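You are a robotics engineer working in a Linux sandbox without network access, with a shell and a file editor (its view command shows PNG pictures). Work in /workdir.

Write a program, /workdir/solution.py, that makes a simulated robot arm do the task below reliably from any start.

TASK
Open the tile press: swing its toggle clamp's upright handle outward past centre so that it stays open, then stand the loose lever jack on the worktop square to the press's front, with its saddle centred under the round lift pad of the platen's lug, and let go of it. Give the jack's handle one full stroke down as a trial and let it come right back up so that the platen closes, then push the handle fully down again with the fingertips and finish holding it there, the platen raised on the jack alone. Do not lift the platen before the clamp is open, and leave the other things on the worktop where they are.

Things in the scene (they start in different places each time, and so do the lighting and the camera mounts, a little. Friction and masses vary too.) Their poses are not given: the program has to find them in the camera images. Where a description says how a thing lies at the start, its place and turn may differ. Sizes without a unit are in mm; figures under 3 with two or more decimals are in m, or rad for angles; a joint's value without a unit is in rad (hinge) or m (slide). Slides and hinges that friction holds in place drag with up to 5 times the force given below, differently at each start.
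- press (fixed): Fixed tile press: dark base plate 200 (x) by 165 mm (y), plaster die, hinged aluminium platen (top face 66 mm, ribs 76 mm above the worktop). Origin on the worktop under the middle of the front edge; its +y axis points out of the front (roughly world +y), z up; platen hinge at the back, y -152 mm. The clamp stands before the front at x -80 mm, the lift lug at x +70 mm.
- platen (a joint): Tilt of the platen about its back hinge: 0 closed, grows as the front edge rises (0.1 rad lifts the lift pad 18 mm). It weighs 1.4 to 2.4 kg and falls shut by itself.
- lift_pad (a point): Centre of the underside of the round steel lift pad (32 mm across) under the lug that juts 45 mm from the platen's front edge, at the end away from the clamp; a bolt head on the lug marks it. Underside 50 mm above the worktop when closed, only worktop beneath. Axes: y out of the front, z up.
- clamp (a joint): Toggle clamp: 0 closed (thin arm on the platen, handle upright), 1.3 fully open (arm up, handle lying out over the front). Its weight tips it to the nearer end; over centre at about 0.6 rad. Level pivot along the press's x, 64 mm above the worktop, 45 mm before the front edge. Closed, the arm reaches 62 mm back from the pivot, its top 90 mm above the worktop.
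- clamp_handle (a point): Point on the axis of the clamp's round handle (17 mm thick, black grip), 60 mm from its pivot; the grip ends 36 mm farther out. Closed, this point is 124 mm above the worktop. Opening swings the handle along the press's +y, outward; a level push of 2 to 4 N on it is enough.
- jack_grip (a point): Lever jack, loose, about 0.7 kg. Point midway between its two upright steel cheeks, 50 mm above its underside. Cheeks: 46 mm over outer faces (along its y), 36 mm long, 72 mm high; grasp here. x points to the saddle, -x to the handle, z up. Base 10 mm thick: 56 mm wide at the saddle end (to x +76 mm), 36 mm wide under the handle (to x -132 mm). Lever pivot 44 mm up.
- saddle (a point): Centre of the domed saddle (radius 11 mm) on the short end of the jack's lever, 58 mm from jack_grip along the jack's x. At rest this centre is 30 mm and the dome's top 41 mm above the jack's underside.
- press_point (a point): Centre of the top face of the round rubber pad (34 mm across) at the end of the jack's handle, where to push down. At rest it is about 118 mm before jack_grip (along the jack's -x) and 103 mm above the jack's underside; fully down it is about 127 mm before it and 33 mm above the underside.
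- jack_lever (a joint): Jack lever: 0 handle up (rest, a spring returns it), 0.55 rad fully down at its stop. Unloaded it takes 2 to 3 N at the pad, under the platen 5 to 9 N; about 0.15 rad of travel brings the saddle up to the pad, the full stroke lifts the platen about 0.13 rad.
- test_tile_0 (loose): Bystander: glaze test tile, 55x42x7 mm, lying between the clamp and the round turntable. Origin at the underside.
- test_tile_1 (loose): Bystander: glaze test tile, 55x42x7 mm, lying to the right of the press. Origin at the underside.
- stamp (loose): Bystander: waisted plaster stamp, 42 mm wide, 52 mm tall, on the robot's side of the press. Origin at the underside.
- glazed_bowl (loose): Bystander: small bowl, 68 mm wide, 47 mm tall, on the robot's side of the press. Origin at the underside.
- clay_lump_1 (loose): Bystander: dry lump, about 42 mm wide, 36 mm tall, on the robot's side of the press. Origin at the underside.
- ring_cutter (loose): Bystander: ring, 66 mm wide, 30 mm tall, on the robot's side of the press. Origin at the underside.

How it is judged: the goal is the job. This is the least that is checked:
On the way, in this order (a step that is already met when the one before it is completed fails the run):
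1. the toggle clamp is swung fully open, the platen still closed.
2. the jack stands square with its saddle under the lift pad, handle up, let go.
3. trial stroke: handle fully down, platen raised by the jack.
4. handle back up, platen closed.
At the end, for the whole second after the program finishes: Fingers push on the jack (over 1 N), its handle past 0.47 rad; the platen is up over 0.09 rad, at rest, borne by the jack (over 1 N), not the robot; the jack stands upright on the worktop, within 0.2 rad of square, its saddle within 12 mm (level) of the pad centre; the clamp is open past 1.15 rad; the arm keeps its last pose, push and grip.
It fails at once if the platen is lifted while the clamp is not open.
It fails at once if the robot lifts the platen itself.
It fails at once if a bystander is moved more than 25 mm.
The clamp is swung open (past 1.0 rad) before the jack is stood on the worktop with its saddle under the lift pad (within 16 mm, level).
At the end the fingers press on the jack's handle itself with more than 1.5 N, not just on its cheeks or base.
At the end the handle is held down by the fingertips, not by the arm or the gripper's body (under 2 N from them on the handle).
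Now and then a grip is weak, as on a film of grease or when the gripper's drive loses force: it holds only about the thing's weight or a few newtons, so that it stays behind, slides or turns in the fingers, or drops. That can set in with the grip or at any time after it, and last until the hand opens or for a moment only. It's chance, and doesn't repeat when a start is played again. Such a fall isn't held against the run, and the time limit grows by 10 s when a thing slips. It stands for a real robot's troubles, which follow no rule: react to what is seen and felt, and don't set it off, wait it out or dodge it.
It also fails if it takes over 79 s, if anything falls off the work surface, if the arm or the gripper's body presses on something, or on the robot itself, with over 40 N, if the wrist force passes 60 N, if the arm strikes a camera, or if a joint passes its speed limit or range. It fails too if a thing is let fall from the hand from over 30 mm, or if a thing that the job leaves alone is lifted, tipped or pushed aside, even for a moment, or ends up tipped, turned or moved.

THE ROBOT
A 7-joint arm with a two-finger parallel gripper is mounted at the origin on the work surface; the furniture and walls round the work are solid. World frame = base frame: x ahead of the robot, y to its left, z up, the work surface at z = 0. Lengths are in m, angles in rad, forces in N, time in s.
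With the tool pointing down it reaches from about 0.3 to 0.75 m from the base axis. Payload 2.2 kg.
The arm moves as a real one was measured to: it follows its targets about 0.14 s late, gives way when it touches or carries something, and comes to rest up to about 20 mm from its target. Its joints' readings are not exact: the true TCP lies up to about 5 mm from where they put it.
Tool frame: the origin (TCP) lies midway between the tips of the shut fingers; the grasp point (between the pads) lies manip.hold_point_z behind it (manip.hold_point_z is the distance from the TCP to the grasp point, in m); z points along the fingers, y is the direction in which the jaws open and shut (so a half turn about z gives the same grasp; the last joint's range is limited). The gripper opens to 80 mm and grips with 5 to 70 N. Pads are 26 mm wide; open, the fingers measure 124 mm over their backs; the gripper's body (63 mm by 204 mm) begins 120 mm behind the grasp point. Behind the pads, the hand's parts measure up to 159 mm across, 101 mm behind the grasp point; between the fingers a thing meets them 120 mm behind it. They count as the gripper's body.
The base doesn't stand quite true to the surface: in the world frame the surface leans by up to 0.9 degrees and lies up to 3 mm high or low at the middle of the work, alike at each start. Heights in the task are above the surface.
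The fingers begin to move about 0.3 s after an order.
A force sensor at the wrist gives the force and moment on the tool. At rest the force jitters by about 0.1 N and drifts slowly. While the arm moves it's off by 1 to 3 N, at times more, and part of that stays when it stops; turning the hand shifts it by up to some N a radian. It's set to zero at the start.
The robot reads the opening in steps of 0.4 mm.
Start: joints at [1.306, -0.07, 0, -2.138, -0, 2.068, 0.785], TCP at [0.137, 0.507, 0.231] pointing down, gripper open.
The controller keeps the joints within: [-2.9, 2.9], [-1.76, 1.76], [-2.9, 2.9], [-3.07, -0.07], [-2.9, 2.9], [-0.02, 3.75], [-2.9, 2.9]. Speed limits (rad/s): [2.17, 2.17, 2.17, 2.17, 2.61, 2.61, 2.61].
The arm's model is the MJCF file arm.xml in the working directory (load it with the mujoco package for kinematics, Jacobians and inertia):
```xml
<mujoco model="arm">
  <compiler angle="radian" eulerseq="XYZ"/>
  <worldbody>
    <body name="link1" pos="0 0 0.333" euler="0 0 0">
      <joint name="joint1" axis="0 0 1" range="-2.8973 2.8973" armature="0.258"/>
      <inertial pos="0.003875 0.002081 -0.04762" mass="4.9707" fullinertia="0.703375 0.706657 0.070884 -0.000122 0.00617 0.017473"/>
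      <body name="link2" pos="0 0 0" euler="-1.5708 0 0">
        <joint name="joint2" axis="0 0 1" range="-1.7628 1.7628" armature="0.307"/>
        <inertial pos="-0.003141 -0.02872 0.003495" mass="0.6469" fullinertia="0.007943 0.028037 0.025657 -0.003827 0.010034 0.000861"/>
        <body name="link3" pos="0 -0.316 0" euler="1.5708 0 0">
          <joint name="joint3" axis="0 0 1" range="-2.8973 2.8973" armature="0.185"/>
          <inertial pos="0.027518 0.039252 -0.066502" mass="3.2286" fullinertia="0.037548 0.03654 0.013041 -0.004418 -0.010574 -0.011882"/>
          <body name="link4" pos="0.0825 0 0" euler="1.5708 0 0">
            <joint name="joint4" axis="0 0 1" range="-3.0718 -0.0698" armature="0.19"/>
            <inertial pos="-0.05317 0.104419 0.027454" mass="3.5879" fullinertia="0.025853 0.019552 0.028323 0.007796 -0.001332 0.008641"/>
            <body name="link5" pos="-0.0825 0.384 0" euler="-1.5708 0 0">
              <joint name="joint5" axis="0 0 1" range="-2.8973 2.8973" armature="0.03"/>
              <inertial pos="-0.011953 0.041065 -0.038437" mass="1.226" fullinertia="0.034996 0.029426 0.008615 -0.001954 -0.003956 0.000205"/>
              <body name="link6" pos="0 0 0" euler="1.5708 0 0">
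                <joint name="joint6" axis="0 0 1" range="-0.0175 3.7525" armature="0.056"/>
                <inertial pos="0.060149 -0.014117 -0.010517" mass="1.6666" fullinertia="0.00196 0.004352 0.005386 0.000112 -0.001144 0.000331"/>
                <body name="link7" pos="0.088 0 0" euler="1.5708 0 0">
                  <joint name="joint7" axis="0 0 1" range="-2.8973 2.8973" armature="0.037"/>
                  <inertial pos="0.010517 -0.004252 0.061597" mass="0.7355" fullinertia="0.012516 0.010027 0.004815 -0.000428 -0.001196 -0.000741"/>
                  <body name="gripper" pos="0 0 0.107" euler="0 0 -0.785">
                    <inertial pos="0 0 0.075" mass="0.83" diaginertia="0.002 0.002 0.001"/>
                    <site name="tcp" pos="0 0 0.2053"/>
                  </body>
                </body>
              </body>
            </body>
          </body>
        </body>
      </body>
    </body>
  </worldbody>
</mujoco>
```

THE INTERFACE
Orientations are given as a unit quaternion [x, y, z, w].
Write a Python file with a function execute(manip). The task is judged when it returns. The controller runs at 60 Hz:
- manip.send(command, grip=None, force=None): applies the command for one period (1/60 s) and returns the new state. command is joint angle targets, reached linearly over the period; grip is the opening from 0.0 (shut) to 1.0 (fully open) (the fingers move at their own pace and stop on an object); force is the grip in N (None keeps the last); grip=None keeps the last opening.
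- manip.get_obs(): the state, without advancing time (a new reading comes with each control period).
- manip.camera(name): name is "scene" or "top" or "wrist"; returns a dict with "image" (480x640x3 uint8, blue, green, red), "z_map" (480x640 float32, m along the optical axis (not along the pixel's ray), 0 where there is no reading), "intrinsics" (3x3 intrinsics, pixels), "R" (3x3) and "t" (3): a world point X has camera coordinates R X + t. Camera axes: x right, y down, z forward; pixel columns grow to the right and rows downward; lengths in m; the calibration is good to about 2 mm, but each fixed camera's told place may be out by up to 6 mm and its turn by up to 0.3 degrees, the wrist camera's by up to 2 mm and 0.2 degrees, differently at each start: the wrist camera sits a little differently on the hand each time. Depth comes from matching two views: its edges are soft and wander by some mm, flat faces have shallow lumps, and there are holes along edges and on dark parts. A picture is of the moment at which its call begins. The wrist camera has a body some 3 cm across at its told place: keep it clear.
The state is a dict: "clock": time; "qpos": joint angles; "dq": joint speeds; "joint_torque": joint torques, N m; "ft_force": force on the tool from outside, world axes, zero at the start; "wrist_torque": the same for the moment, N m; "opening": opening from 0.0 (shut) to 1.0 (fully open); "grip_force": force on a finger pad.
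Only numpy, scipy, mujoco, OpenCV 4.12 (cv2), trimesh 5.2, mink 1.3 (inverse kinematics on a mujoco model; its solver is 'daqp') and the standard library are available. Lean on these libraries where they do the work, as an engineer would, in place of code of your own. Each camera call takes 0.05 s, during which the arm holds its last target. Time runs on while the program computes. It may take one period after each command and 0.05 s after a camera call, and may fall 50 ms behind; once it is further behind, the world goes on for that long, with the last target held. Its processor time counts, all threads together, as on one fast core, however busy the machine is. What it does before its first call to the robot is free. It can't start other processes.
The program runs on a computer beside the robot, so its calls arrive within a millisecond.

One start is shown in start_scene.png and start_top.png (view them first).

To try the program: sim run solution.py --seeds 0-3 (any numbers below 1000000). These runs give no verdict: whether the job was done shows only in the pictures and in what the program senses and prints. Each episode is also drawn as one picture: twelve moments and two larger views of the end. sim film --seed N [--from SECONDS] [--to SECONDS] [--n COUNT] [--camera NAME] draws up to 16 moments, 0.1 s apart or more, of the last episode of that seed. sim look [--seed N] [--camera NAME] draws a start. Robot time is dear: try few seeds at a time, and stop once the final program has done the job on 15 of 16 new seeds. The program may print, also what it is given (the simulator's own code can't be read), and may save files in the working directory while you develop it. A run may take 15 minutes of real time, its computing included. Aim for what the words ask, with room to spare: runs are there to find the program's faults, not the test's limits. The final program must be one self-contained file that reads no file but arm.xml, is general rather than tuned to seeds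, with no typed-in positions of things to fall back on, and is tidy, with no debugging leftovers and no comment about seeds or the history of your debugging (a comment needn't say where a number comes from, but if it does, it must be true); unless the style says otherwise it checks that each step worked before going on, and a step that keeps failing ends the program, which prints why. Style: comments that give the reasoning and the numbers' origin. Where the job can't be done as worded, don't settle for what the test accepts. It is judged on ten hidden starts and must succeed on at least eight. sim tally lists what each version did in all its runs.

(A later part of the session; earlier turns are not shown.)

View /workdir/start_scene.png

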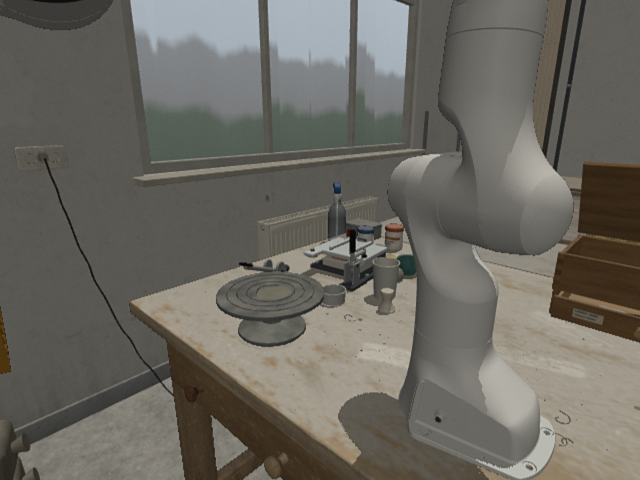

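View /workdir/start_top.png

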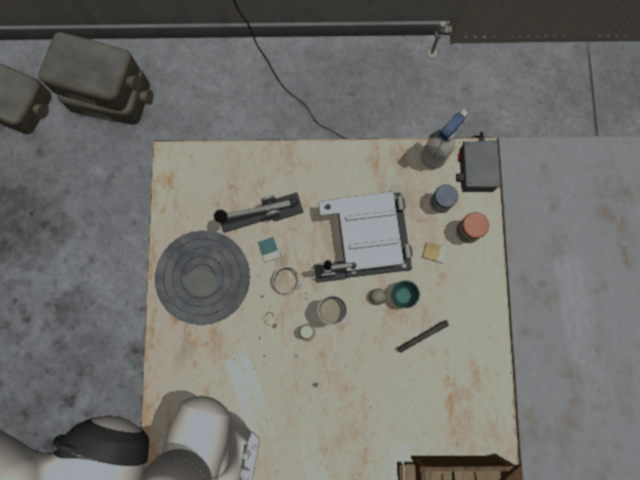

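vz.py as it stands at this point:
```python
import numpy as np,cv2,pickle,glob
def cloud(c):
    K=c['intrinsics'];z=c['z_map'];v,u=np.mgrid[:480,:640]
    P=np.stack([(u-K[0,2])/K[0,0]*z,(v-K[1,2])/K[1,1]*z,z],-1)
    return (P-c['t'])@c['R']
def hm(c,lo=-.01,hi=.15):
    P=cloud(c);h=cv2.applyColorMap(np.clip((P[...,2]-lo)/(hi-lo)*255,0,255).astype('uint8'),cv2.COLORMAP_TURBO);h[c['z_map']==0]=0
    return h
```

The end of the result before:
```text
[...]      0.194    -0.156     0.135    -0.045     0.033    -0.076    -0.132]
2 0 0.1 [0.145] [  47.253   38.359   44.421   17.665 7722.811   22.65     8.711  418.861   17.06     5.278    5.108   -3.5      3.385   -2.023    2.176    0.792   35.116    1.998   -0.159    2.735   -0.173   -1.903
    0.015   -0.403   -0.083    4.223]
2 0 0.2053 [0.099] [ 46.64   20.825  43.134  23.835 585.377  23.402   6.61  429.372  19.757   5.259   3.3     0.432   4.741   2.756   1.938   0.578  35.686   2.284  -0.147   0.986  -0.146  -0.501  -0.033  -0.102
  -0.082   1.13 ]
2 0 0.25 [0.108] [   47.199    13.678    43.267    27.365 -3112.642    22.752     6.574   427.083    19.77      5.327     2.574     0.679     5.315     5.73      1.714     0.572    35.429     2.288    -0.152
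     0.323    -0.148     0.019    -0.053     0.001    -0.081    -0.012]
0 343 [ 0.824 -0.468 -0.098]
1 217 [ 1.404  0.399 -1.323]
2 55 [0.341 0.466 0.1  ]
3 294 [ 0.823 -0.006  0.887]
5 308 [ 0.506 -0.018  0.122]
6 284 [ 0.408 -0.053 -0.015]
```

```bash
cd /workdir; cat > geo2.py <<'E'
from vz import *
np.set_printoptions(precision=4,suppress=True,linewidth=200)
d=pickle.load(open(sorted(glob.glob('d/c1*'))[1],'rb'));d0=pickle.load(open(sorted(glob.glob('d/c1*'))[0],'rb'))
def lev(c):
    P=cloud(c);ok=c['z_map']>0;X=P[ok&(abs(P[...,2])<.025)];k=np.ones(len(X),bool)
    for th in (.008,.004,.003,.002,.002):
        A=np.c_[X[:,:2],np.ones(len(X))];x=np.linalg.lstsq(A[k],X[k,2],rcond=None)[0];r=X[:,2]-A@x;k=abs(r)<th
    n=np.array([-x[0],-x[1],1]);n/=np.linalg.norm(n);ex=np.cross([0,1,0],n);ex/=np.linalg.norm(ex);R=np.stack([ex,np.cross(n,ex),n])
    P=(P-[0,0,x[2]])@R.T
    return P[ok],c['image'][ok]
def draw(P,C,ax,lo,hi,s=4000):
    W,H=((np.array(hi)-lo)*s).astype(int);im=np.zeros((H,W,3),'uint8')
    for g in np.arange(-.3,.3,.01):
        col=(90,90,90) if round(g*100)%5==0 else (40,40,40)
        if abs(g)<1e-6: col=(0,0,200)
        u=int((g-lo[0])*s);v=int((hi[1]-g)*s);cv2.line(im,(u,0),(u,H),col);cv2.line(im,(0,v),(W,v),col)
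    for p,c in zip(P,C): cv2.circle(im,(int((p[ax[0]]-lo[0])*s),int((hi[1]-p[ax[1]])*s)),1,tuple(int(x) for x in c),-1)
    return im
def col(z): return cv2.applyColorMap(np.clip(z/.12*255,0,255).astype('uint8')[:,None],cv2.COLORMAP_TURBO)[:,0]
def loc(P,o,a):
    c,s=np.cos(a),np.sin(a);return (P-[*o,0])@np.array([[c,-s,0],[s,c,0],[0,0,1]])
if __name__=='__main__':
  out=[]
  for c in (d['views'][0][0],d['views'][3][0]):
    P,C=lev(c);g=np.zeros((1000,1000),'uint8');k=(P[:,2]>.005)&(P[:,2]<.12);ij=((P[:,:2]+[0,.5])/.002).astype(int).clip(0,999)
    k2=k&(P[:,0]>.44)&(P[:,0]<.6)&(P[:,1]>-.1)&(P[:,1]<.1)&(np.hypot(P[:,0]-.345,P[:,1]-.045)>.115)
    L=P[k2&(P[:,2]>.02)&(P[:,2]<.05)];ch=P[k2&(P[:,2]>.066)&(P[:,2]<.075)];print(np.percentile(ch,[5,25,50,75,95],axis=0))
    pad=P[k&(P[:,2]>.095)&(np.hypot(P[:,0]-.345,P[:,1]-.045)>.12)&(P[:,1]>-.14)].mean(0)
    sad=L[np.argsort(-np.linalg.norm(L-pad,axis=1))[:100]].mean(0);a=np.arctan2(*(sad-pad)[1::-1]);o=pad[:2]+.118*np.array([np.cos(a),np.sin(a)])
    Q=loc(P,o,a);k=(abs(Q[:,1])<.04)&(Q[:,2]>.003)&(Q[:,2]<.13)&(Q[:,0]>-.15)&(Q[:,0]<.09);Q=Q[k];Q=Q[np.argsort(Q[:,2])]
    out.append(np.vstack([draw(Q,col(Q[:,2]),(0,1),(-.15,-.05),(.09,.05)),draw(Q,col(abs(Q[:,1])*4),(0,2),(-.15,0),(.09,.12))]))
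  cv2.imwrite('m0.png',np.hstack(out))
  out=[]
  for c in (d0['views'][1][0],d['views'][2][0],d['views'][1][0]):
    P,C=lev(c);k=(abs(P[:,2]-.066)<.004)&(P[:,1]<-.15)&(P[:,0]>.33)&(P[:,1]>-.5)
    g=np.zeros((1000,1000),'uint8');ij=((P[k,:2]+[0,.5])/.001).astype(int);g[ij[:,1],ij[:,0]]=1;g=cv2.morphologyEx(g,cv2.MORPH_CLOSE,np.ones((15,15)));g=cv2.morphologyEx(g,cv2.MORPH_OPEN,cv2.getStructuringElement(2,(61,61)))
    r=cv2.minAreaRect(cv2.findNonZero(g));print(r);a=np.radians((r[2]+45)%90-45);o=np.array(r[0])*.001-[0,.5]+.07*np.array([-np.sin(a),np.cos(a)])
    Q=loc(P,o,a);k=(abs(Q[:,0])<.12)&(Q[:,2]>.003)&(Q[:,2]<.17)&(Q[:,1]>-.18)&(Q[:,1]<.1);Q=Q[k];C=C[k];i=np.argsort(Q[:,2]);Q=Q[i];C=C[i]
    out.append(np.vstack([draw(Q,col(Q[:,2]),(0,1),(-.12,-.18),(.12,.1),2500),draw(Q,C,(0,1),(-.12,-.18),(.12,.1),2500),draw(Q,col(Q[:,0]/2+.06),(1,2),(-.14,0),(.1,.17),2500)]))
  cv2.imwrite('m1.png',np.hstack(out))
E
python geo2.py
```

View /workdir/m0.png

View /workdir/m1.png

```text
[[ 0.4782 -0.0432  0.0665]
 [ 0.5231 -0.0136  0.068 ]
 [ 0.5331  0.0143  0.07  ]
 [ 0.5452  0.0359  0.0717]
 [ 0.5751  0.0506  0.074 ]]
[[ 0.4836 -0.0368  0.0665]
 [ 0.528  -0.0156  0.0683]
 [ 0.5361  0.0114  0.0701]
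 [ 0.5678  0.0296  0.0717]
 [ 0.579   0.0457  0.0741]]
((545.4512939453125, 161.50628662109375), (139.99365234375, 178.72366333007812), 82.6656265258789)
((584.3054809570312, 221.40463256835938), (137.67669677734375, 179.92820739746094), 84.6990737915039)
((570.9169921875, 223.4852294921875), (137.74761962890625, 154.65000915527344), 87.1014175415039)
```

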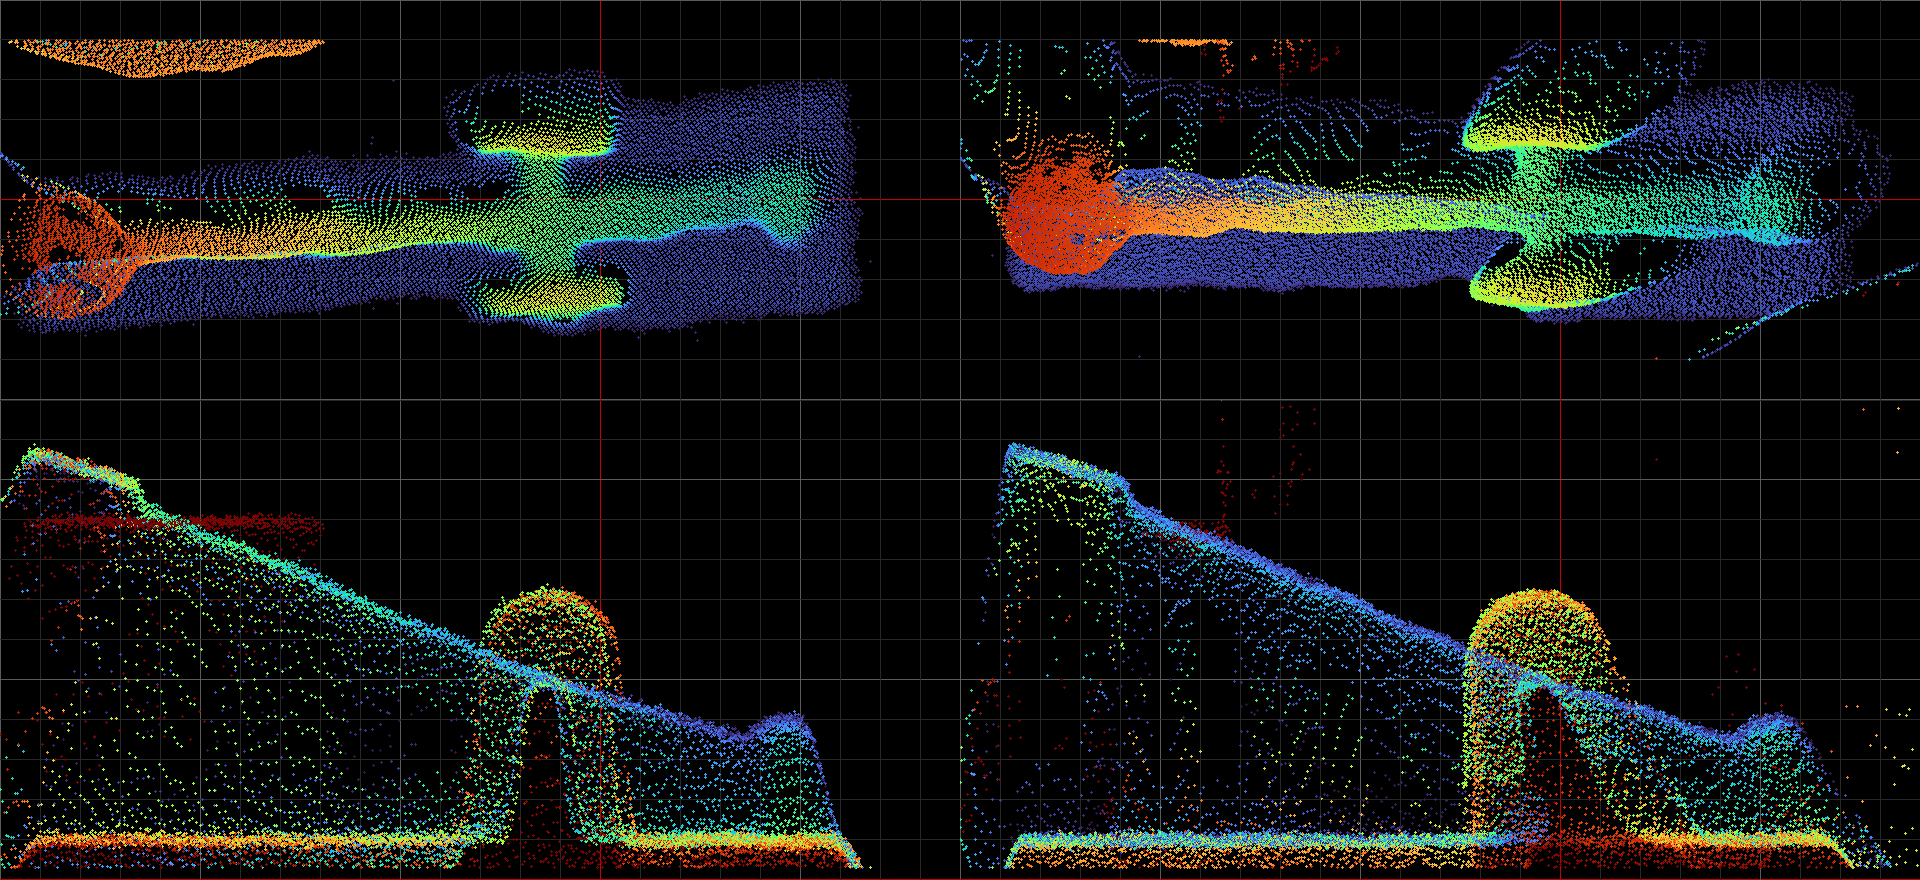

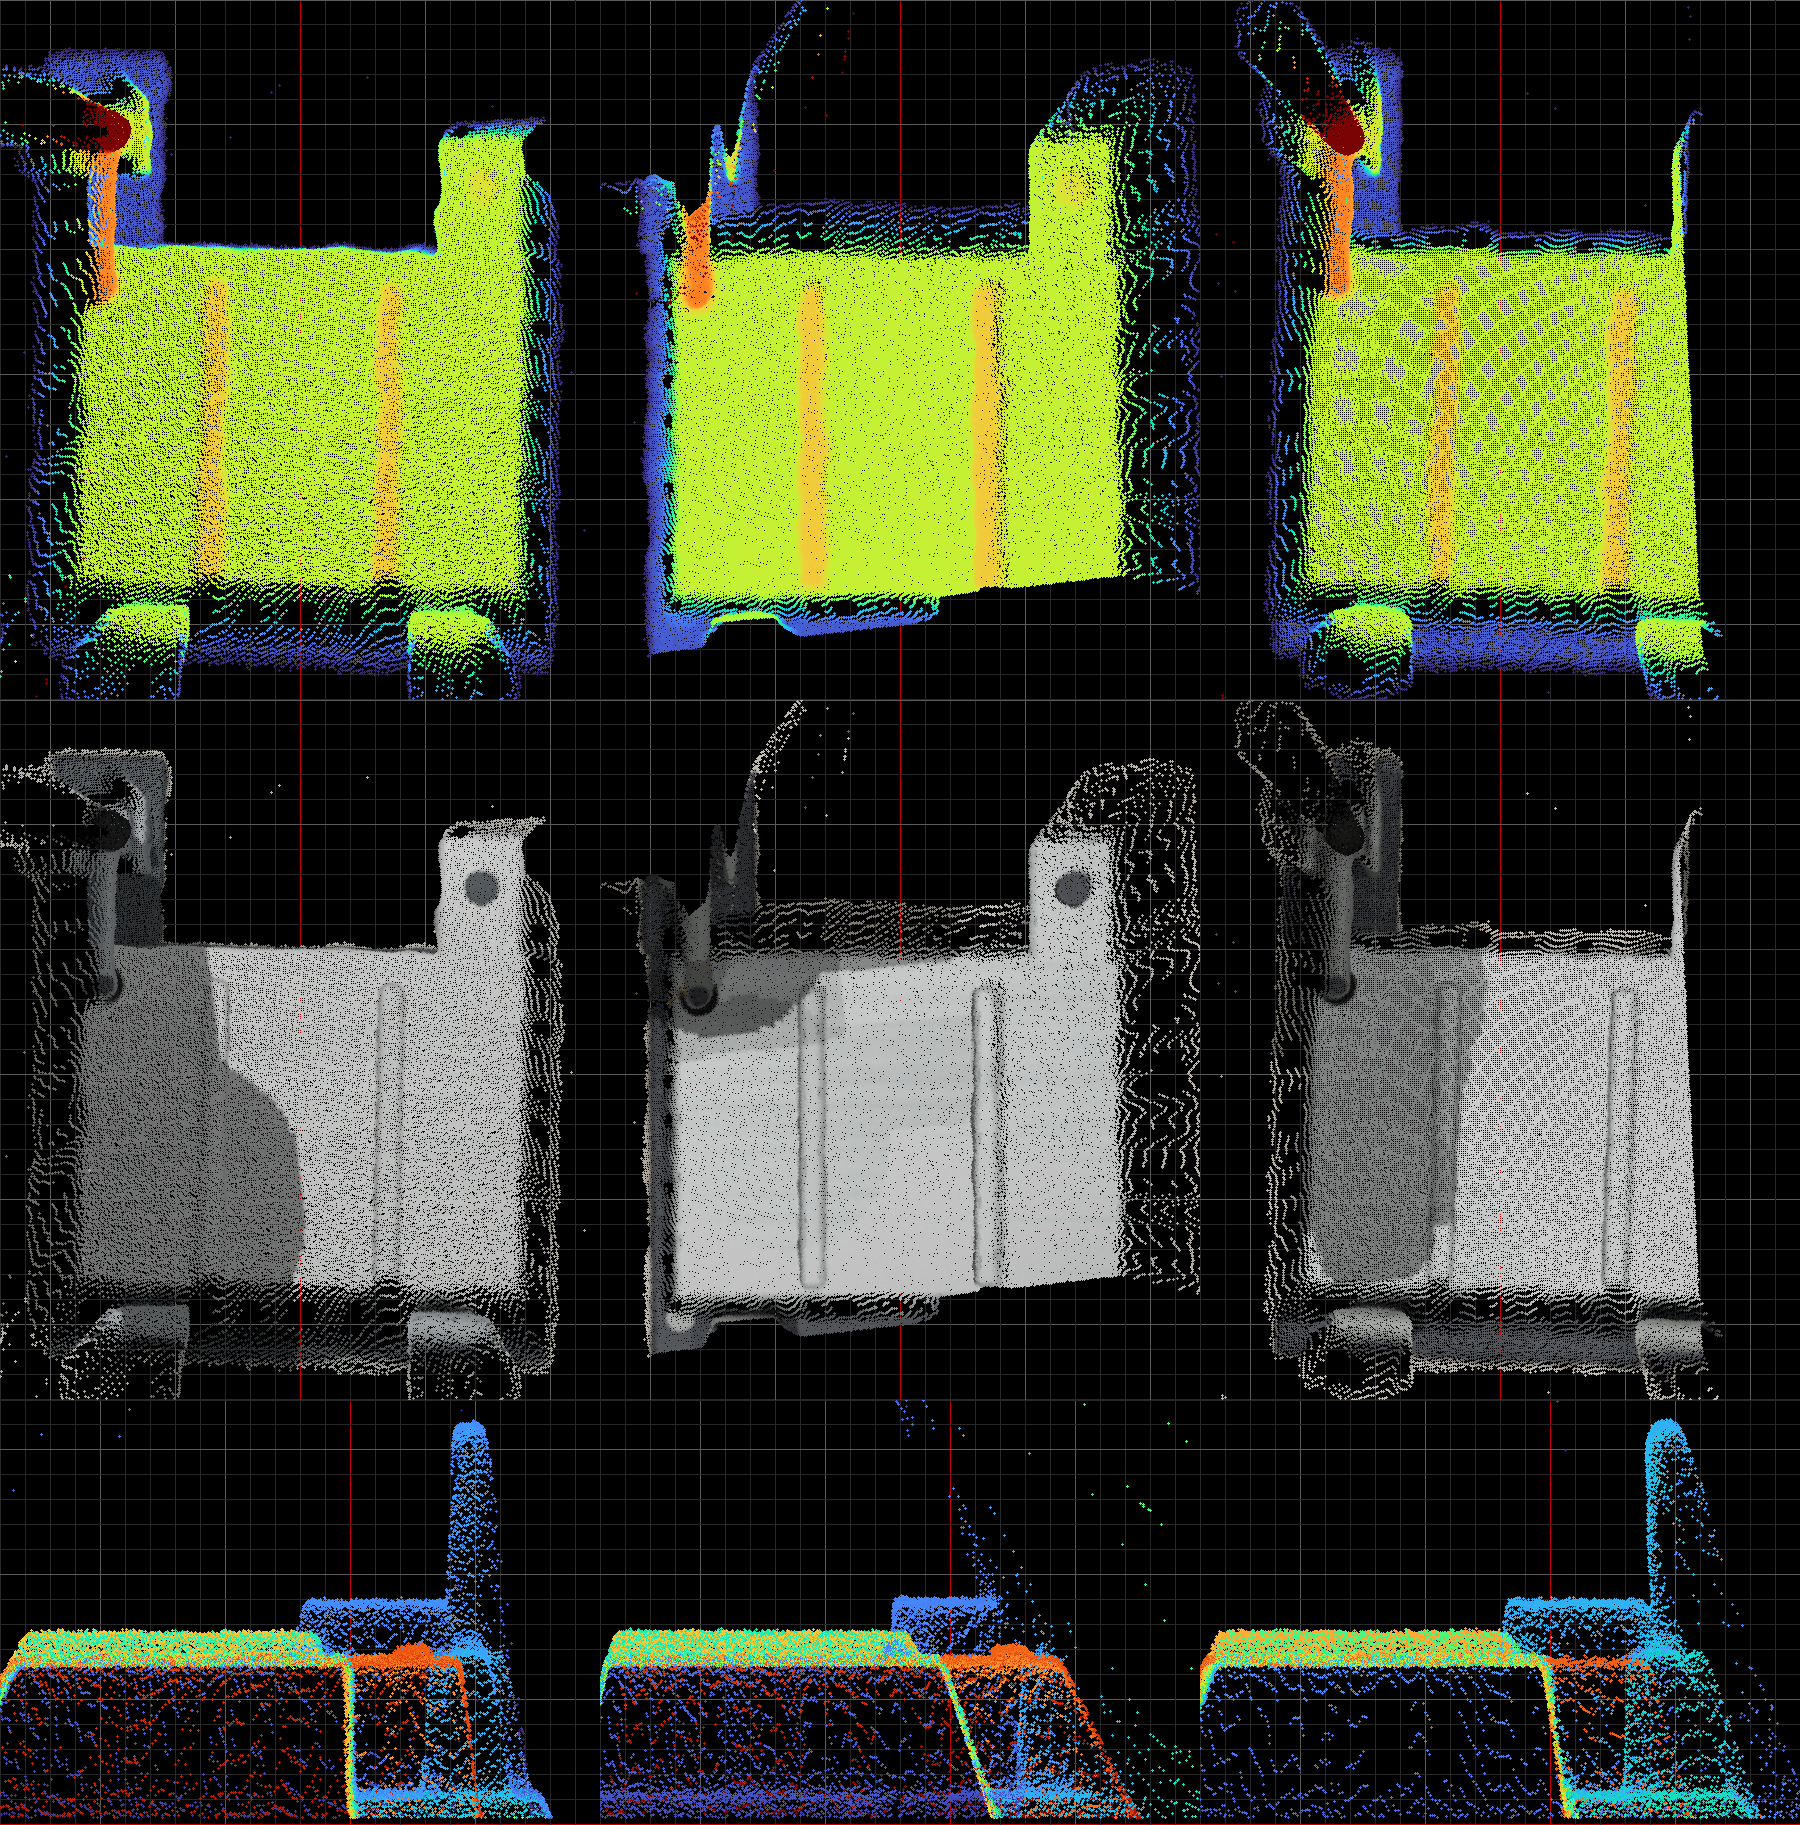

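```bash
cd /workdir; cat > cap2.py <<'E'
import pickle,time
def execute(manip):
    f=f'd/c2_{time.time():.3f}.pkl';pickle.dump(manip.camera('top'),open(f,'wb'));print(f)
E
sim run cap2.py --seeds 2-25 | grep -E "seed|d/c2" | grep -v drawn | paste - - | tee c2.txt | head -3
```

```bash
cd /workdir; cat > armsim.py <<'E'
"""Offline stand-in for the arm, from the identified servo."""
import numpy as np,mujoco
KQ=np.array([40,30,50,25,35,25,10.]);DQ=np.array([4,6,5,5,3,2,1.]);KX=np.array([400]*3+[15]*3);DX=np.array([37]*3+[2]*3)
class Sim:
    hold_point_z=.0189
    def __init__(s,q,fs=1,delay=12):
        s.m=m=mujoco.MjModel.from_xml_path('arm.xml');m.opt.timestep=1/600;m.opt.gravity[:]=0
        m.dof_frictionloss[:]=np.array([.8,1.4,.6,.82,.3,.5,.4])*fs;m.dof_solimp[:,:2]=.99,.999;m.opt.noslip_iterations=3
        s.d=mujoco.MjData(m);s.d.qpos[:]=q;s.u=np.array(q);s.buf=[s.u]*delay;s.F=np.zeros(3);s.rng=np.random.default_rng(0);mujoco.mj_forward(m,s.d);s.log=[]
    def get_obs(s): return dict(clock=s.d.time,qpos=s.d.qpos.copy(),dq=s.d.qvel+s.rng.normal(0,.0008,7),ft_force=s.F.copy(),wrist_torque=np.zeros(3),opening=1.,grip_force=0.)
    def send(s,u,grip=None,force=None):
        J=np.zeros((6,7));d=s.d
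        for i in range(10):
            s.buf.append(s.u+(u-s.u)*(i+1)/10);c=s.buf.pop(0)
            mujoco.mj_jacSite(s.m,d,J[:3],J[3:],0)
            d.qfrc_applied[:]=(np.diag(KQ)+J.T*KX@J)@(c-d.qpos)-(np.diag(DQ)+J.T*DX@J)@d.qvel+[.1,1.3,-.1,-.89,0,-.12,0]+J[:3].T@s.F+d.qfrc_bias
            mujoco.mj_step(s.m,d)
        s.u=np.array(u);return s.get_obs()
if __name__=='__main__':
    import pickle,glob
    L=pickle.load(open(sorted(glob.glob('d/c1*'))[0],'rb'))['log']
    for dl in (6,9,12,15,18):
        s=Sim(L[0][1]['qpos'],delay=dl);E=[]
        for u,o in L:
            while s.d.time<o['clock']-.05-1.5/60: s.send(s.u)
            E.append(s.send(u)['qpos']-o['qpos'])
        print(dl,(np.std(E,0)*1000).round(1),(np.mean(E,0)*1000).round(1))
E
python armsim.py
```

```text
seed 2: ran (1.35 s)	    d/c2_1799216219.288.pkl
seed 3: ran (1.42 s, 0.07 s of it while the program computed)	    d/c2_1799216219.203.pkl
seed 4: ran (1.35 s)	    d/c2_1799216219.365.pkl
```

```text
6 [9.4 2.8 6.8 2.5 7.5 4.8 4.8] [-0.5 -4.8 -0.8 -4.1  1.4  1.8  3.1]
9 [8.2 2.9 6.8 2.4 7.5 4.6 3.1] [-0.  -4.8 -0.8 -4.2  1.4  1.8  2.5]
12 [7.1 3.  6.8 2.4 7.5 4.4 2.7] [ 0.5 -4.9 -0.8 -4.2  1.4  1.7  1.9]
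15 [6.3 3.1 6.8 2.5 7.5 4.2 3.8] [ 1.  -5.  -0.8 -4.3  1.4  1.7  1.3]
18 [5.9 3.2 6.8 2.7 7.5 4.1 5.7] [ 1.6 -5.  -0.8 -4.3  1.4  1.7  0.7]
```

```bash
cd /workdir; cat > per.py <<'E'
import cv2
import numpy as np
from scipy.optimize import least_squares
from scipy.spatial.transform import Rotation

PIVOT = np.array([0.0, 0.0, 0.044])
def box(p, lo, hi):
    lo, hi = np.array(lo) / 1000, np.array(hi) / 1000
    d = np.abs(p - (lo + hi) / 2) - (hi - lo) / 2
    return np.linalg.norm(np.maximum(d, 0), axis=-1) + np.minimum(d.max(-1), 0)
def rod(p, a, b, radius):
    a, b = np.array(a) / 1000, np.array(b) / 1000
    s = np.clip((p - a) @ (b - a) / max((b - a) @ (b - a), 1e-12), 0, 1)
    return np.linalg.norm(p - a - s[..., None] * (b - a), axis=-1) - radius / 1000
def disc(p, a, b, radius):
    a, b = np.array(a) / 1000, np.array(b) / 1000
    half = np.linalg.norm(b - a) / 2
    p, axis = p - (a + b) / 2, (b - a) / (2 * half)
    along = p @ axis
    d = np.stack([np.abs(along) - half, np.linalg.norm(p - along[..., None] * axis, axis=-1) - radius / 1000], -1)
    return np.linalg.norm(np.maximum(d, 0), axis=-1) + np.minimum(d.max(-1), 0)
G0=np.array([87.,26.,6.,13.,0.,0.,18,5.])
def jack_shape(p,g=G0):
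    p = np.stack([p[..., 0], np.abs(p[..., 1]), p[..., 2]], -1)
    return np.min([
        box(p, (-132, -18, 0), (0, 18, 10)), box(p, (-g[6], -28, 0), (76, 28, 10)),
        box(p, (-18, g[3], 0), (18, 23, 54)), disc(p, (0, g[3], 54), (0, 23, 54), 18),
        rod(p, (0, 0, 44), (0, 15, 44), g[7]),
        rod(p, (0, 0, 44), (-112, 0, g[0]), g[2]), rod(p, (0, 0, 44), (52, 0, g[1]), g[2]),
        rod(p, (58, 0, 30), (58, 0, 30), 11),
        disc(p, (-118+g[4], 0, 103+g[5]), (-121.5+g[4], 0, 93.6+g[5]), 17)], 0)
def press_shape(p):
    q = np.stack([np.abs(p[..., 0]), p[..., 1], p[..., 2]], -1)
    return np.min([
        box(p, (-100, -165, 0), (100, 0, 12)), box(p, (-90, -140, 0), (90, 0, 66)),
        box(p, (52, 0, 50), (88, 45, 66)), disc(p, (70, 25, 60), (70, 25, 70), 7),
        box(q, (30, -135, 60), (40, -13, 76)), box(q, (45, -162, 0), (75, -142, 66)),
        box(p, (-104, 0, 0), (-55, 78, 12)), box(p, (-97, 30, 0), (-62, 60, 70))], 0)
def closed_press(p):
    return np.min([press_shape(p),rod(p,(-80,45,70),(-80,45,152),8.5),box(p,(-85,-20,78),(-75,45,90))],0)

CELL=0.004
LO=np.array([.2,-.6]);HI=np.array([.85,.4]);SHAPE=tuple(((HI-LO)/CELL).astype(int))
class View:
    def __init__(self,shot,tol):
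        z=shot['z_map'];K=shot['intrinsics'];v,u=np.mgrid[:480,:640]
        ok=z>0
        k=np.ones((3,3),np.uint8)
        span=cv2.dilate(z,k)-cv2.erode(np.where(ok,z,9).astype(np.float32),k)
        sharp=span<z*(9/K[0,0])+tol
        rays=np.stack([(u-K[0,2])/K[0,0],(v-K[1,2])/K[1,1],np.ones(z.shape)],-1)
        P=((rays*z[...,None])[ok]-shot['t'])@shot['R'];self.sharp=sharp[ok];self.grey=shot['image'].mean(-1)[ok]
        X=P[::13];X=X[(abs(X[:,2])<.03)&(X[:,:2]>LO).all(1)&(X[:,:2]<HI).all(1)]
        A=np.c_[X[:,:2],np.ones(len(X))];keep=np.ones(len(X),bool)
        for w in (6,4,3,2,1.5,1,1):
            x=np.linalg.lstsq(A[keep],X[keep,2],rcond=None)[0];keep=abs(X[:,2]-A@x)<w*tol
        self.plane=x
        h=P[:,2]-P[:,:2]@x[:2]-x[2]
        self.points=np.c_[P[:,:2]+h[:,None]*x[:2],h]
def hmap(P):
    ij=np.floor((P[:,:2]-LO)/CELL).astype(int);k=(ij>=0).all(1)&(ij<SHAPE).all(1)
    H=np.full(SHAPE,-np.inf,np.float32);np.maximum.at(H,tuple(ij[k].T),P[k,2].astype(np.float32));return H
def templates(shape,half,yaws,margin):
    n=int(half/CELL);g=np.arange(-n,n+1)*CELL;z=np.arange(0,.17,.004)
    P=np.stack(np.meshgrid(g,g,z,indexing='ij'),-1);H=((shape(P)<.001)*z).max(-1).astype(np.float32)
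    M=cv2.dilate((H>0).astype(np.uint8),cv2.getStructuringElement(cv2.MORPH_ELLIPSE,(2*margin+1,)*2)).astype(np.float32)
    H=cv2.GaussianBlur(H,(0,0),1.2)
    out=[]
    for a in yaws:
        T=cv2.getRotationMatrix2D((n,n),np.degrees(a),1);out.append((a,cv2.warpAffine(H,T,H.shape),cv2.warpAffine(M,T,H.shape)))
    return out
def match(H,temps):
    seen=(np.isfinite(H)&(H<.2)).astype(np.float32);H=np.clip(H,0,.2)*seen;n=len(temps[0][1])//2
    pad=lambda a:np.pad(a,n);H,seen=pad(H),pad(seen);best=(-np.inf,)
    cc=lambda a,b:cv2.matchTemplate(a,b,cv2.TM_CCORR)
    for a,T,M in temps:
        gain=(2*cc(H,T*M)-cc(H*H,M))/(T*T*M).sum()
        i=np.unravel_index(gain.argmax(),gain.shape)
        if gain[i]>best[0]: best=(gain[i],np.r_[LO+(np.array(i)+.5)*CELL,a])
    return best
def local(P,pose):
    pose=np.r_[pose,np.zeros(6-len(pose))]
    return (P-pose[[0,1,3]])@Rotation.from_euler('ZYX',pose[[2,4,5]]).as_matrix()
def fit(view,shape,pose,n=1500):
    P=view.points[view.sharp&(view.points[:,2]>.005)&(view.points[:,2]<.17)]
    P=P[np.linalg.norm(P[:,:2]-pose[:2],axis=1)<.2]
    P=P[::max(1,len(P)//(8*n))]
    for reach,scale in ((.02,.004),(.006,.0015)):
        Q=P[shape(local(P,pose))<reach];Q=Q[::max(1,len(Q)//n)]
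        r=least_squares(lambda x:shape(local(Q,x)),pose,loss='cauchy',f_scale=scale,x_scale=[1,1,10,1,10,10][:len(pose)],max_nfev=15,xtol=1e-5,ftol=1e-4);pose=r.x
    return pose,(abs(r.fun)<.002).mean(),Q
E
cat > t1.py <<'E'
from per import *
import pickle,glob,time,re
np.set_printoptions(precision=4,suppress=True,linewidth=200)
t=time.time();TJ=templates(jack_shape,.16,np.radians(np.arange(0,360,6)),4);TP=templates(closed_press,.21,np.radians(np.arange(-30,31,3)),4);print(time.time()-t)
ims=[]
for l in open('c2.txt'):
    s=int(re.search(r'seed (\d+)',l)[1]);c=pickle.load(open(l.split()[-1],'rb'));t=time.time()
    v=View(c,.005);H=hmap(v.points);gp,pp=match(H,TP);gj,pj=match(H,TJ);t=time.time()-t
    im=c['image'].astype(int);teal=((im[...,1]-im[...,2])>20)[c['z_map']>0];T=local(v.points[teal],pp);T=T[(abs(T[:,2])<.02)&(T[:,1]>0)&(T[:,1]<.5)]
    print(s,round(t,2),round(gp,2),pp,round(gj,2),pj,'tile',np.median(T,0)[:2], 'jack',local(np.r_[pj[:2],0],pp)[:2])
    o=c['image'].copy()
    for pose,pts in ((pp,[(.07,.025,.07),(-.08,.045,.16),(-.09,-.14,.066),(.07,.215,0)]),(pj,[(.058,0,.04),(0,0,.05),(-.118,0,.103)])):
        W=np.array(pts)@Rotation.from_euler('z',pose[2]).as_matrix().T+[*pose[:2],0];W[:,2]+=W[:,:2]@v.plane[:2]+v.plane[2];U=(W@c['R'].T+c['t'])@c['intrinsics'].T
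        for u in U: cv2.circle(o,tuple((u[:2]/u[2]).round().astype(int).tolist()),2,(0,0,255),-1)
    o=o[100:340,120:440].copy();cv2.putText(o,str(s),(5,15),0,.5,(0,255,255));ims.append(o)
cv2.imwrite('m.png',np.vstack([np.hstack(ims[i:i+6]) for i in range(0,24,6)]))
QS=[]
for f in sorted(glob.glob('d/c1*')):
    d=pickle.load(open(f,'rb'));H=hmap(View(d['top'],.005).points);pp=match(H,TP)[1];pj=match(H,TJ)[1];print(pp,pj)
    for i,(c,o) in enumerate(d['views']):
        t=time.time();v=View(c,.002)
        if i in(1,2): r=fit(v,closed_press,pp)
        else: r=fit(v,jack_shape,pj);print(fit(v,jack_shape,np.r_[pj,0,0,0])[:2]);QS.append(r)
        print(i,r[:2],len(r[2]),time.time()-t)
QS=[QS[i] for i in (0,2,3)]
r=least_squares(lambda x:np.concatenate([jack_shape(local(Q,x[8+3*i:11+3*i]),x[:8]) for i,(p,_,Q) in enumerate(QS)]),np.r_[G0,np.concatenate([q[0] for q in QS])],loss='cauchy',f_scale=.001,x_scale='jac');print(r.x)
E
python t1.py
```

View /workdir/m.png

```text
1.5269935131072998
2 0.25 0.92 [ 0.578  -0.29   -0.1047] 0.68 [0.59   0.062  2.5133] tile [-0.0772  0.2285] jack [-0.0249  0.3513]
3 0.25 0.92 [ 0.578  -0.222   0.0524] 0.66 [0.578  0.066  5.5501] tile [-0.0352  0.1804] jack [0.0151 0.2876]
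4 0.24 0.93 [ 0.554  -0.262  -0.1571] 0.71 [0.646  0.078  1.6755] tile [-0.0724  0.1994] jack [0.0377 0.3502]
5 0.24 0.92 [ 0.494  -0.282  -0.0524] 0.7 [0.598  0.002  2.7227] tile [-0.0099  0.2085] jack [0.089  0.2891]
6 0.25 0.92 [ 0.562  -0.29   -0.0524] 0.68 [0.654  0.002  4.5029] tile [-0.0646  0.2183] jack [0.0766 0.2964]
7 0.24 0.91 [ 0.59   -0.21   -0.0524] 0.74 [0.566  0.034  1.0472] tile [0.0501 0.1665] jack [-0.0367  0.2424]
8 0.25 0.91 [ 0.55   -0.23    0.1047] 0.64 [ 0.626  -0.086   4.1888] tile [-0.04    0.1683] jack [0.0906 0.1353]
9 0.24 0.92 [ 0.514  -0.238   0.1047] 0.78 [0.646  0.114  0.6283] tile [-0.0318  0.1565] jack [0.1681 0.3363]
10 0.25 0.93 [ 0.55   -0.262  -0.1047] 0.75 [ 0.638  -0.07    5.4454] tile [-0.0663  0.2071] jack [0.0674 0.2001]
11 0.25 0.92 [ 0.506  -0.222  -0.1047] 0.68 [ 0.538  -0.022   1.4661] tile [0.097 0.151] jack [0.0109 0.2022]
12 0.25 0.91 [ 0.602  -0.206  -0.1047] 0.63 [0.598  0.086  3.0369] tile [-0.1052  0.1864] jack [-0.0345  0.29  ]
13 0.25 0.92 [ 0.542  -0.206  -0.0524] 0.62 [0.558  0.074  2.0944] tile [-0.0327  0.1624] jack [0.0013 0.2805]
14 0.25 0.94 [ 0.518  -0.314   0.1047] 0.73 [0.602 0.09  1.885] tile [0.0048 0.242 ] jack [0.1258 0.393 ]
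15 0.25 0.93 [ 0.566  -0.25   -0.1047] 0.74 [ 0.638  -0.058   4.6077] tile [-0.0832  0.1974] jack [0.0515 0.1985]
16 0.24 0.92 [ 0.482  -0.294  -0.0524] 0.77 [0.666 0.026 0.733] tile [-0.0041  0.2504] jack [0.167  0.3292]
17 0.24 0.91 [ 0.618  -0.23   -0.0524] 0.74 [0.602  0.006  4.6077] tile [-0.1336  0.1465] jack [-0.0283  0.2348]
18 0.24 0.93 [ 0.598  -0.242  -0.1047] 0.69 [ 0.598  -0.018   4.5029] tile [-0.1403  0.1722] jack [-0.0234  0.2228]
19 0.24 0.93 [ 0.558  -0.238  -0.1047] 0.71 [0.63   0.022  4.7124] tile [-0.0713  0.1876] jack [0.0444 0.2661]
20 0.28 0.92 [ 0.538 -0.278  0.   ] 0.74 [0.562  0.086  1.2566] tile [0.1166 0.2294] jack [0.024 0.364]
21 0.24 0.93 [ 0.558  -0.27   -0.1047] 0.76 [0.59   0.03   4.9218] tile [-0.073   0.2335] jack [0.0005 0.3017]
22 0.27 0.93 [ 0.57   -0.258   0.0524] 0.69 [ 0.682  -0.006   1.3614] tile [-0.0369  0.2177] jack [0.125  0.2458]
23 0.24 0.92 [ 0.542  -0.274  -0.1047] 0.69 [ 0.71   -0.026   1.5708] tile [-0.0134  0.1852] jack [0.1412 0.2642]
24 0.25 0.93 [ 0.47  -0.274  0.   ] 0.7 [0.578 0.014 1.885] tile [0.0321 0.222 ] jack [0.108 0.288]
25 0.23 0.93 [ 0.486  -0.302  -0.1571] 0.67 [ 0.578  -0.006   3.2463] tile [0.0001 0.1919] jack [0.0446 0.3067]
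[ 0.558  -0.278  -0.1571] [0.562  0.13   3.0369]
(array([ 0.5489,  0.1374,  3.0123,  0.0001,  0.0024, -0.0057]), np.float64(0.8723181580324437))
0 (array([0.5485, 0.1372, 3.0119]), np.float64(0.8655154369440083)) 1911 0.4362480640411377
1 (array([ 0.5547, -0.2705, -0.1329]), np.float64(0.946236559139785)) 1674 0.28183794021606445
2 (array([ 0.556 , -0.2684, -0.1346]), np.float64(0.9682835820895522)) 1608 0.2470874786376953
(array([ 0.5522,  0.1353,  3.012 ,  0.    ,  0.0014, -0.0009]), np.float64(0.9277663934426229))
3 (array([0.552 , 0.1353, 3.0114]), np.float64(0.9236680327868853)) 1952 0.39267492294311523
[ 0.59   -0.21   -0.0524] [0.566  0.034  1.0472]
(array([ 0.5557,  0.0342,  1.0157,  0.0001,  0.    , -0.0045]), np.float64(0.8771816418875242))
0 (array([0.5557, 0.0344, 1.0151]), np.float64(0.8752424046541694)) 1547 0.3676905632019043
1 (array([ 0.5888, -0.2102, -0.0805]), np.float64(0.9374641422834193)) 1743 0.25269651412963867
2 (array([ 0.5901, -0.2123, -0.0891]), np.float64(0.9733163913595934)) 1574 0.2919602394104004
(array([ 0.5574,  0.0324,  1.0173,  0.0002, -0.0007,  0.0121]), np.float64(0.9032093734080489))
3 (array([0.558 , 0.0324, 1.0164]), np.float64(0.9012219959266803)) 1964 0.49985170364379883
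[90.8804 28.4205  6.0854 16.1222  1.956  -0.2487  2.2292  5.8251  0.5504  0.1368  3.0185  0.5547  0.0325  1.0126  0.5577  0.0308  1.0092]
```

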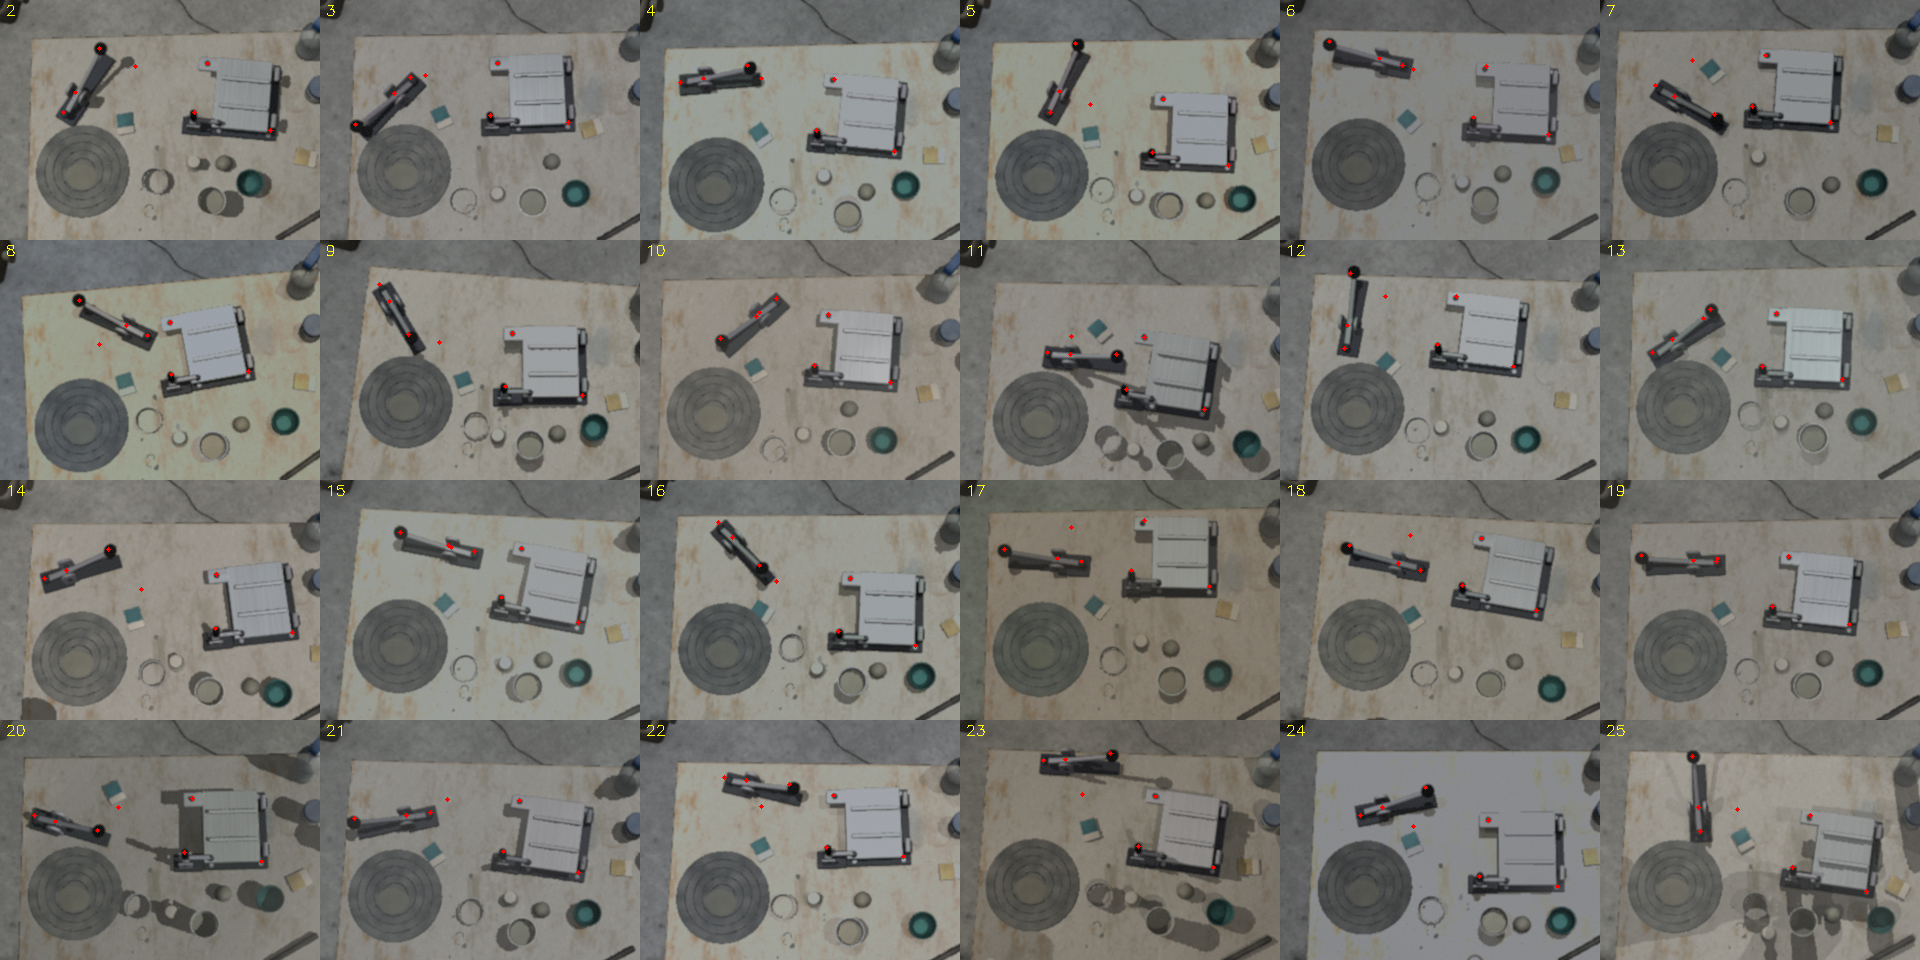

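```bash
cd /workdir; cat > t2.py <<'E'
from per import *
import pickle,glob,time,re
TP=templates(closed_press,.21,np.radians(np.arange(-15,16,1)),4)
def ortho(c,v,pp,h=.007):
    X,Y=np.meshgrid(np.arange(-.1,.2,.0007),np.arange(.33,-.03,-.0007));W=np.stack([X,Y,X*0+h],-1)@Rotation.from_euler('z',pp[2]).as_matrix().T+[*pp[:2],0];W[...,2]+=W[...,:2]@v.plane[:2]+v.plane[2]
    U=(W@c['R'].T+c['t'])@c['intrinsics'].T;U=(U[...,:2]/U[...,2:]).astype('f4');o=cv2.remap(c['image'],U,None,cv2.INTER_CUBIC)
    for a,col in ((0,(0,0,255)),(.17,(0,255,255)),(-.17,(0,255,255))):
        F=np.array([(76,28),(0,28),(0,18),(-132,18),(-132,-18),(0,-18),(0,-28),(76,-28)])/1000-[.058,0];b=a-np.pi/2;F=F@np.array([[np.cos(b),np.sin(b)],[-np.sin(b),np.cos(b)]])+[.07,.025]
        cv2.polylines(o,[np.c_[(F[:,0]+.1)/.0007,(.33-F[:,1])/.0007].astype('i4')],True,col)
    return o
ims=[]
for l in open('c2.txt'):
    s=int(re.search(r'seed (\d+)',l)[1])
    if s not in (7,11,20,24,14,16,25): continue
    c=pickle.load(open(l.split()[-1],'rb'));v=View(c,.005);pp=match(hmap(v.points),TP)[1];ims.append(ortho(c,v,pp));cv2.putText(ims[-1],str(s),(5,15),0,.5,(0,255,255))
d=pickle.load(open(sorted(glob.glob('d/c1*'))[1],'rb'));c=d['views'][2][0];ims.append(ortho(c,View(c,.002),[ 0.5901, -0.2123, -0.0891]))
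cv2.imwrite('m.png',np.vstack([np.hstack(ims[:4]),np.hstack(ims[4:])]))
E
python t2.py
```

View /workdir/m.png

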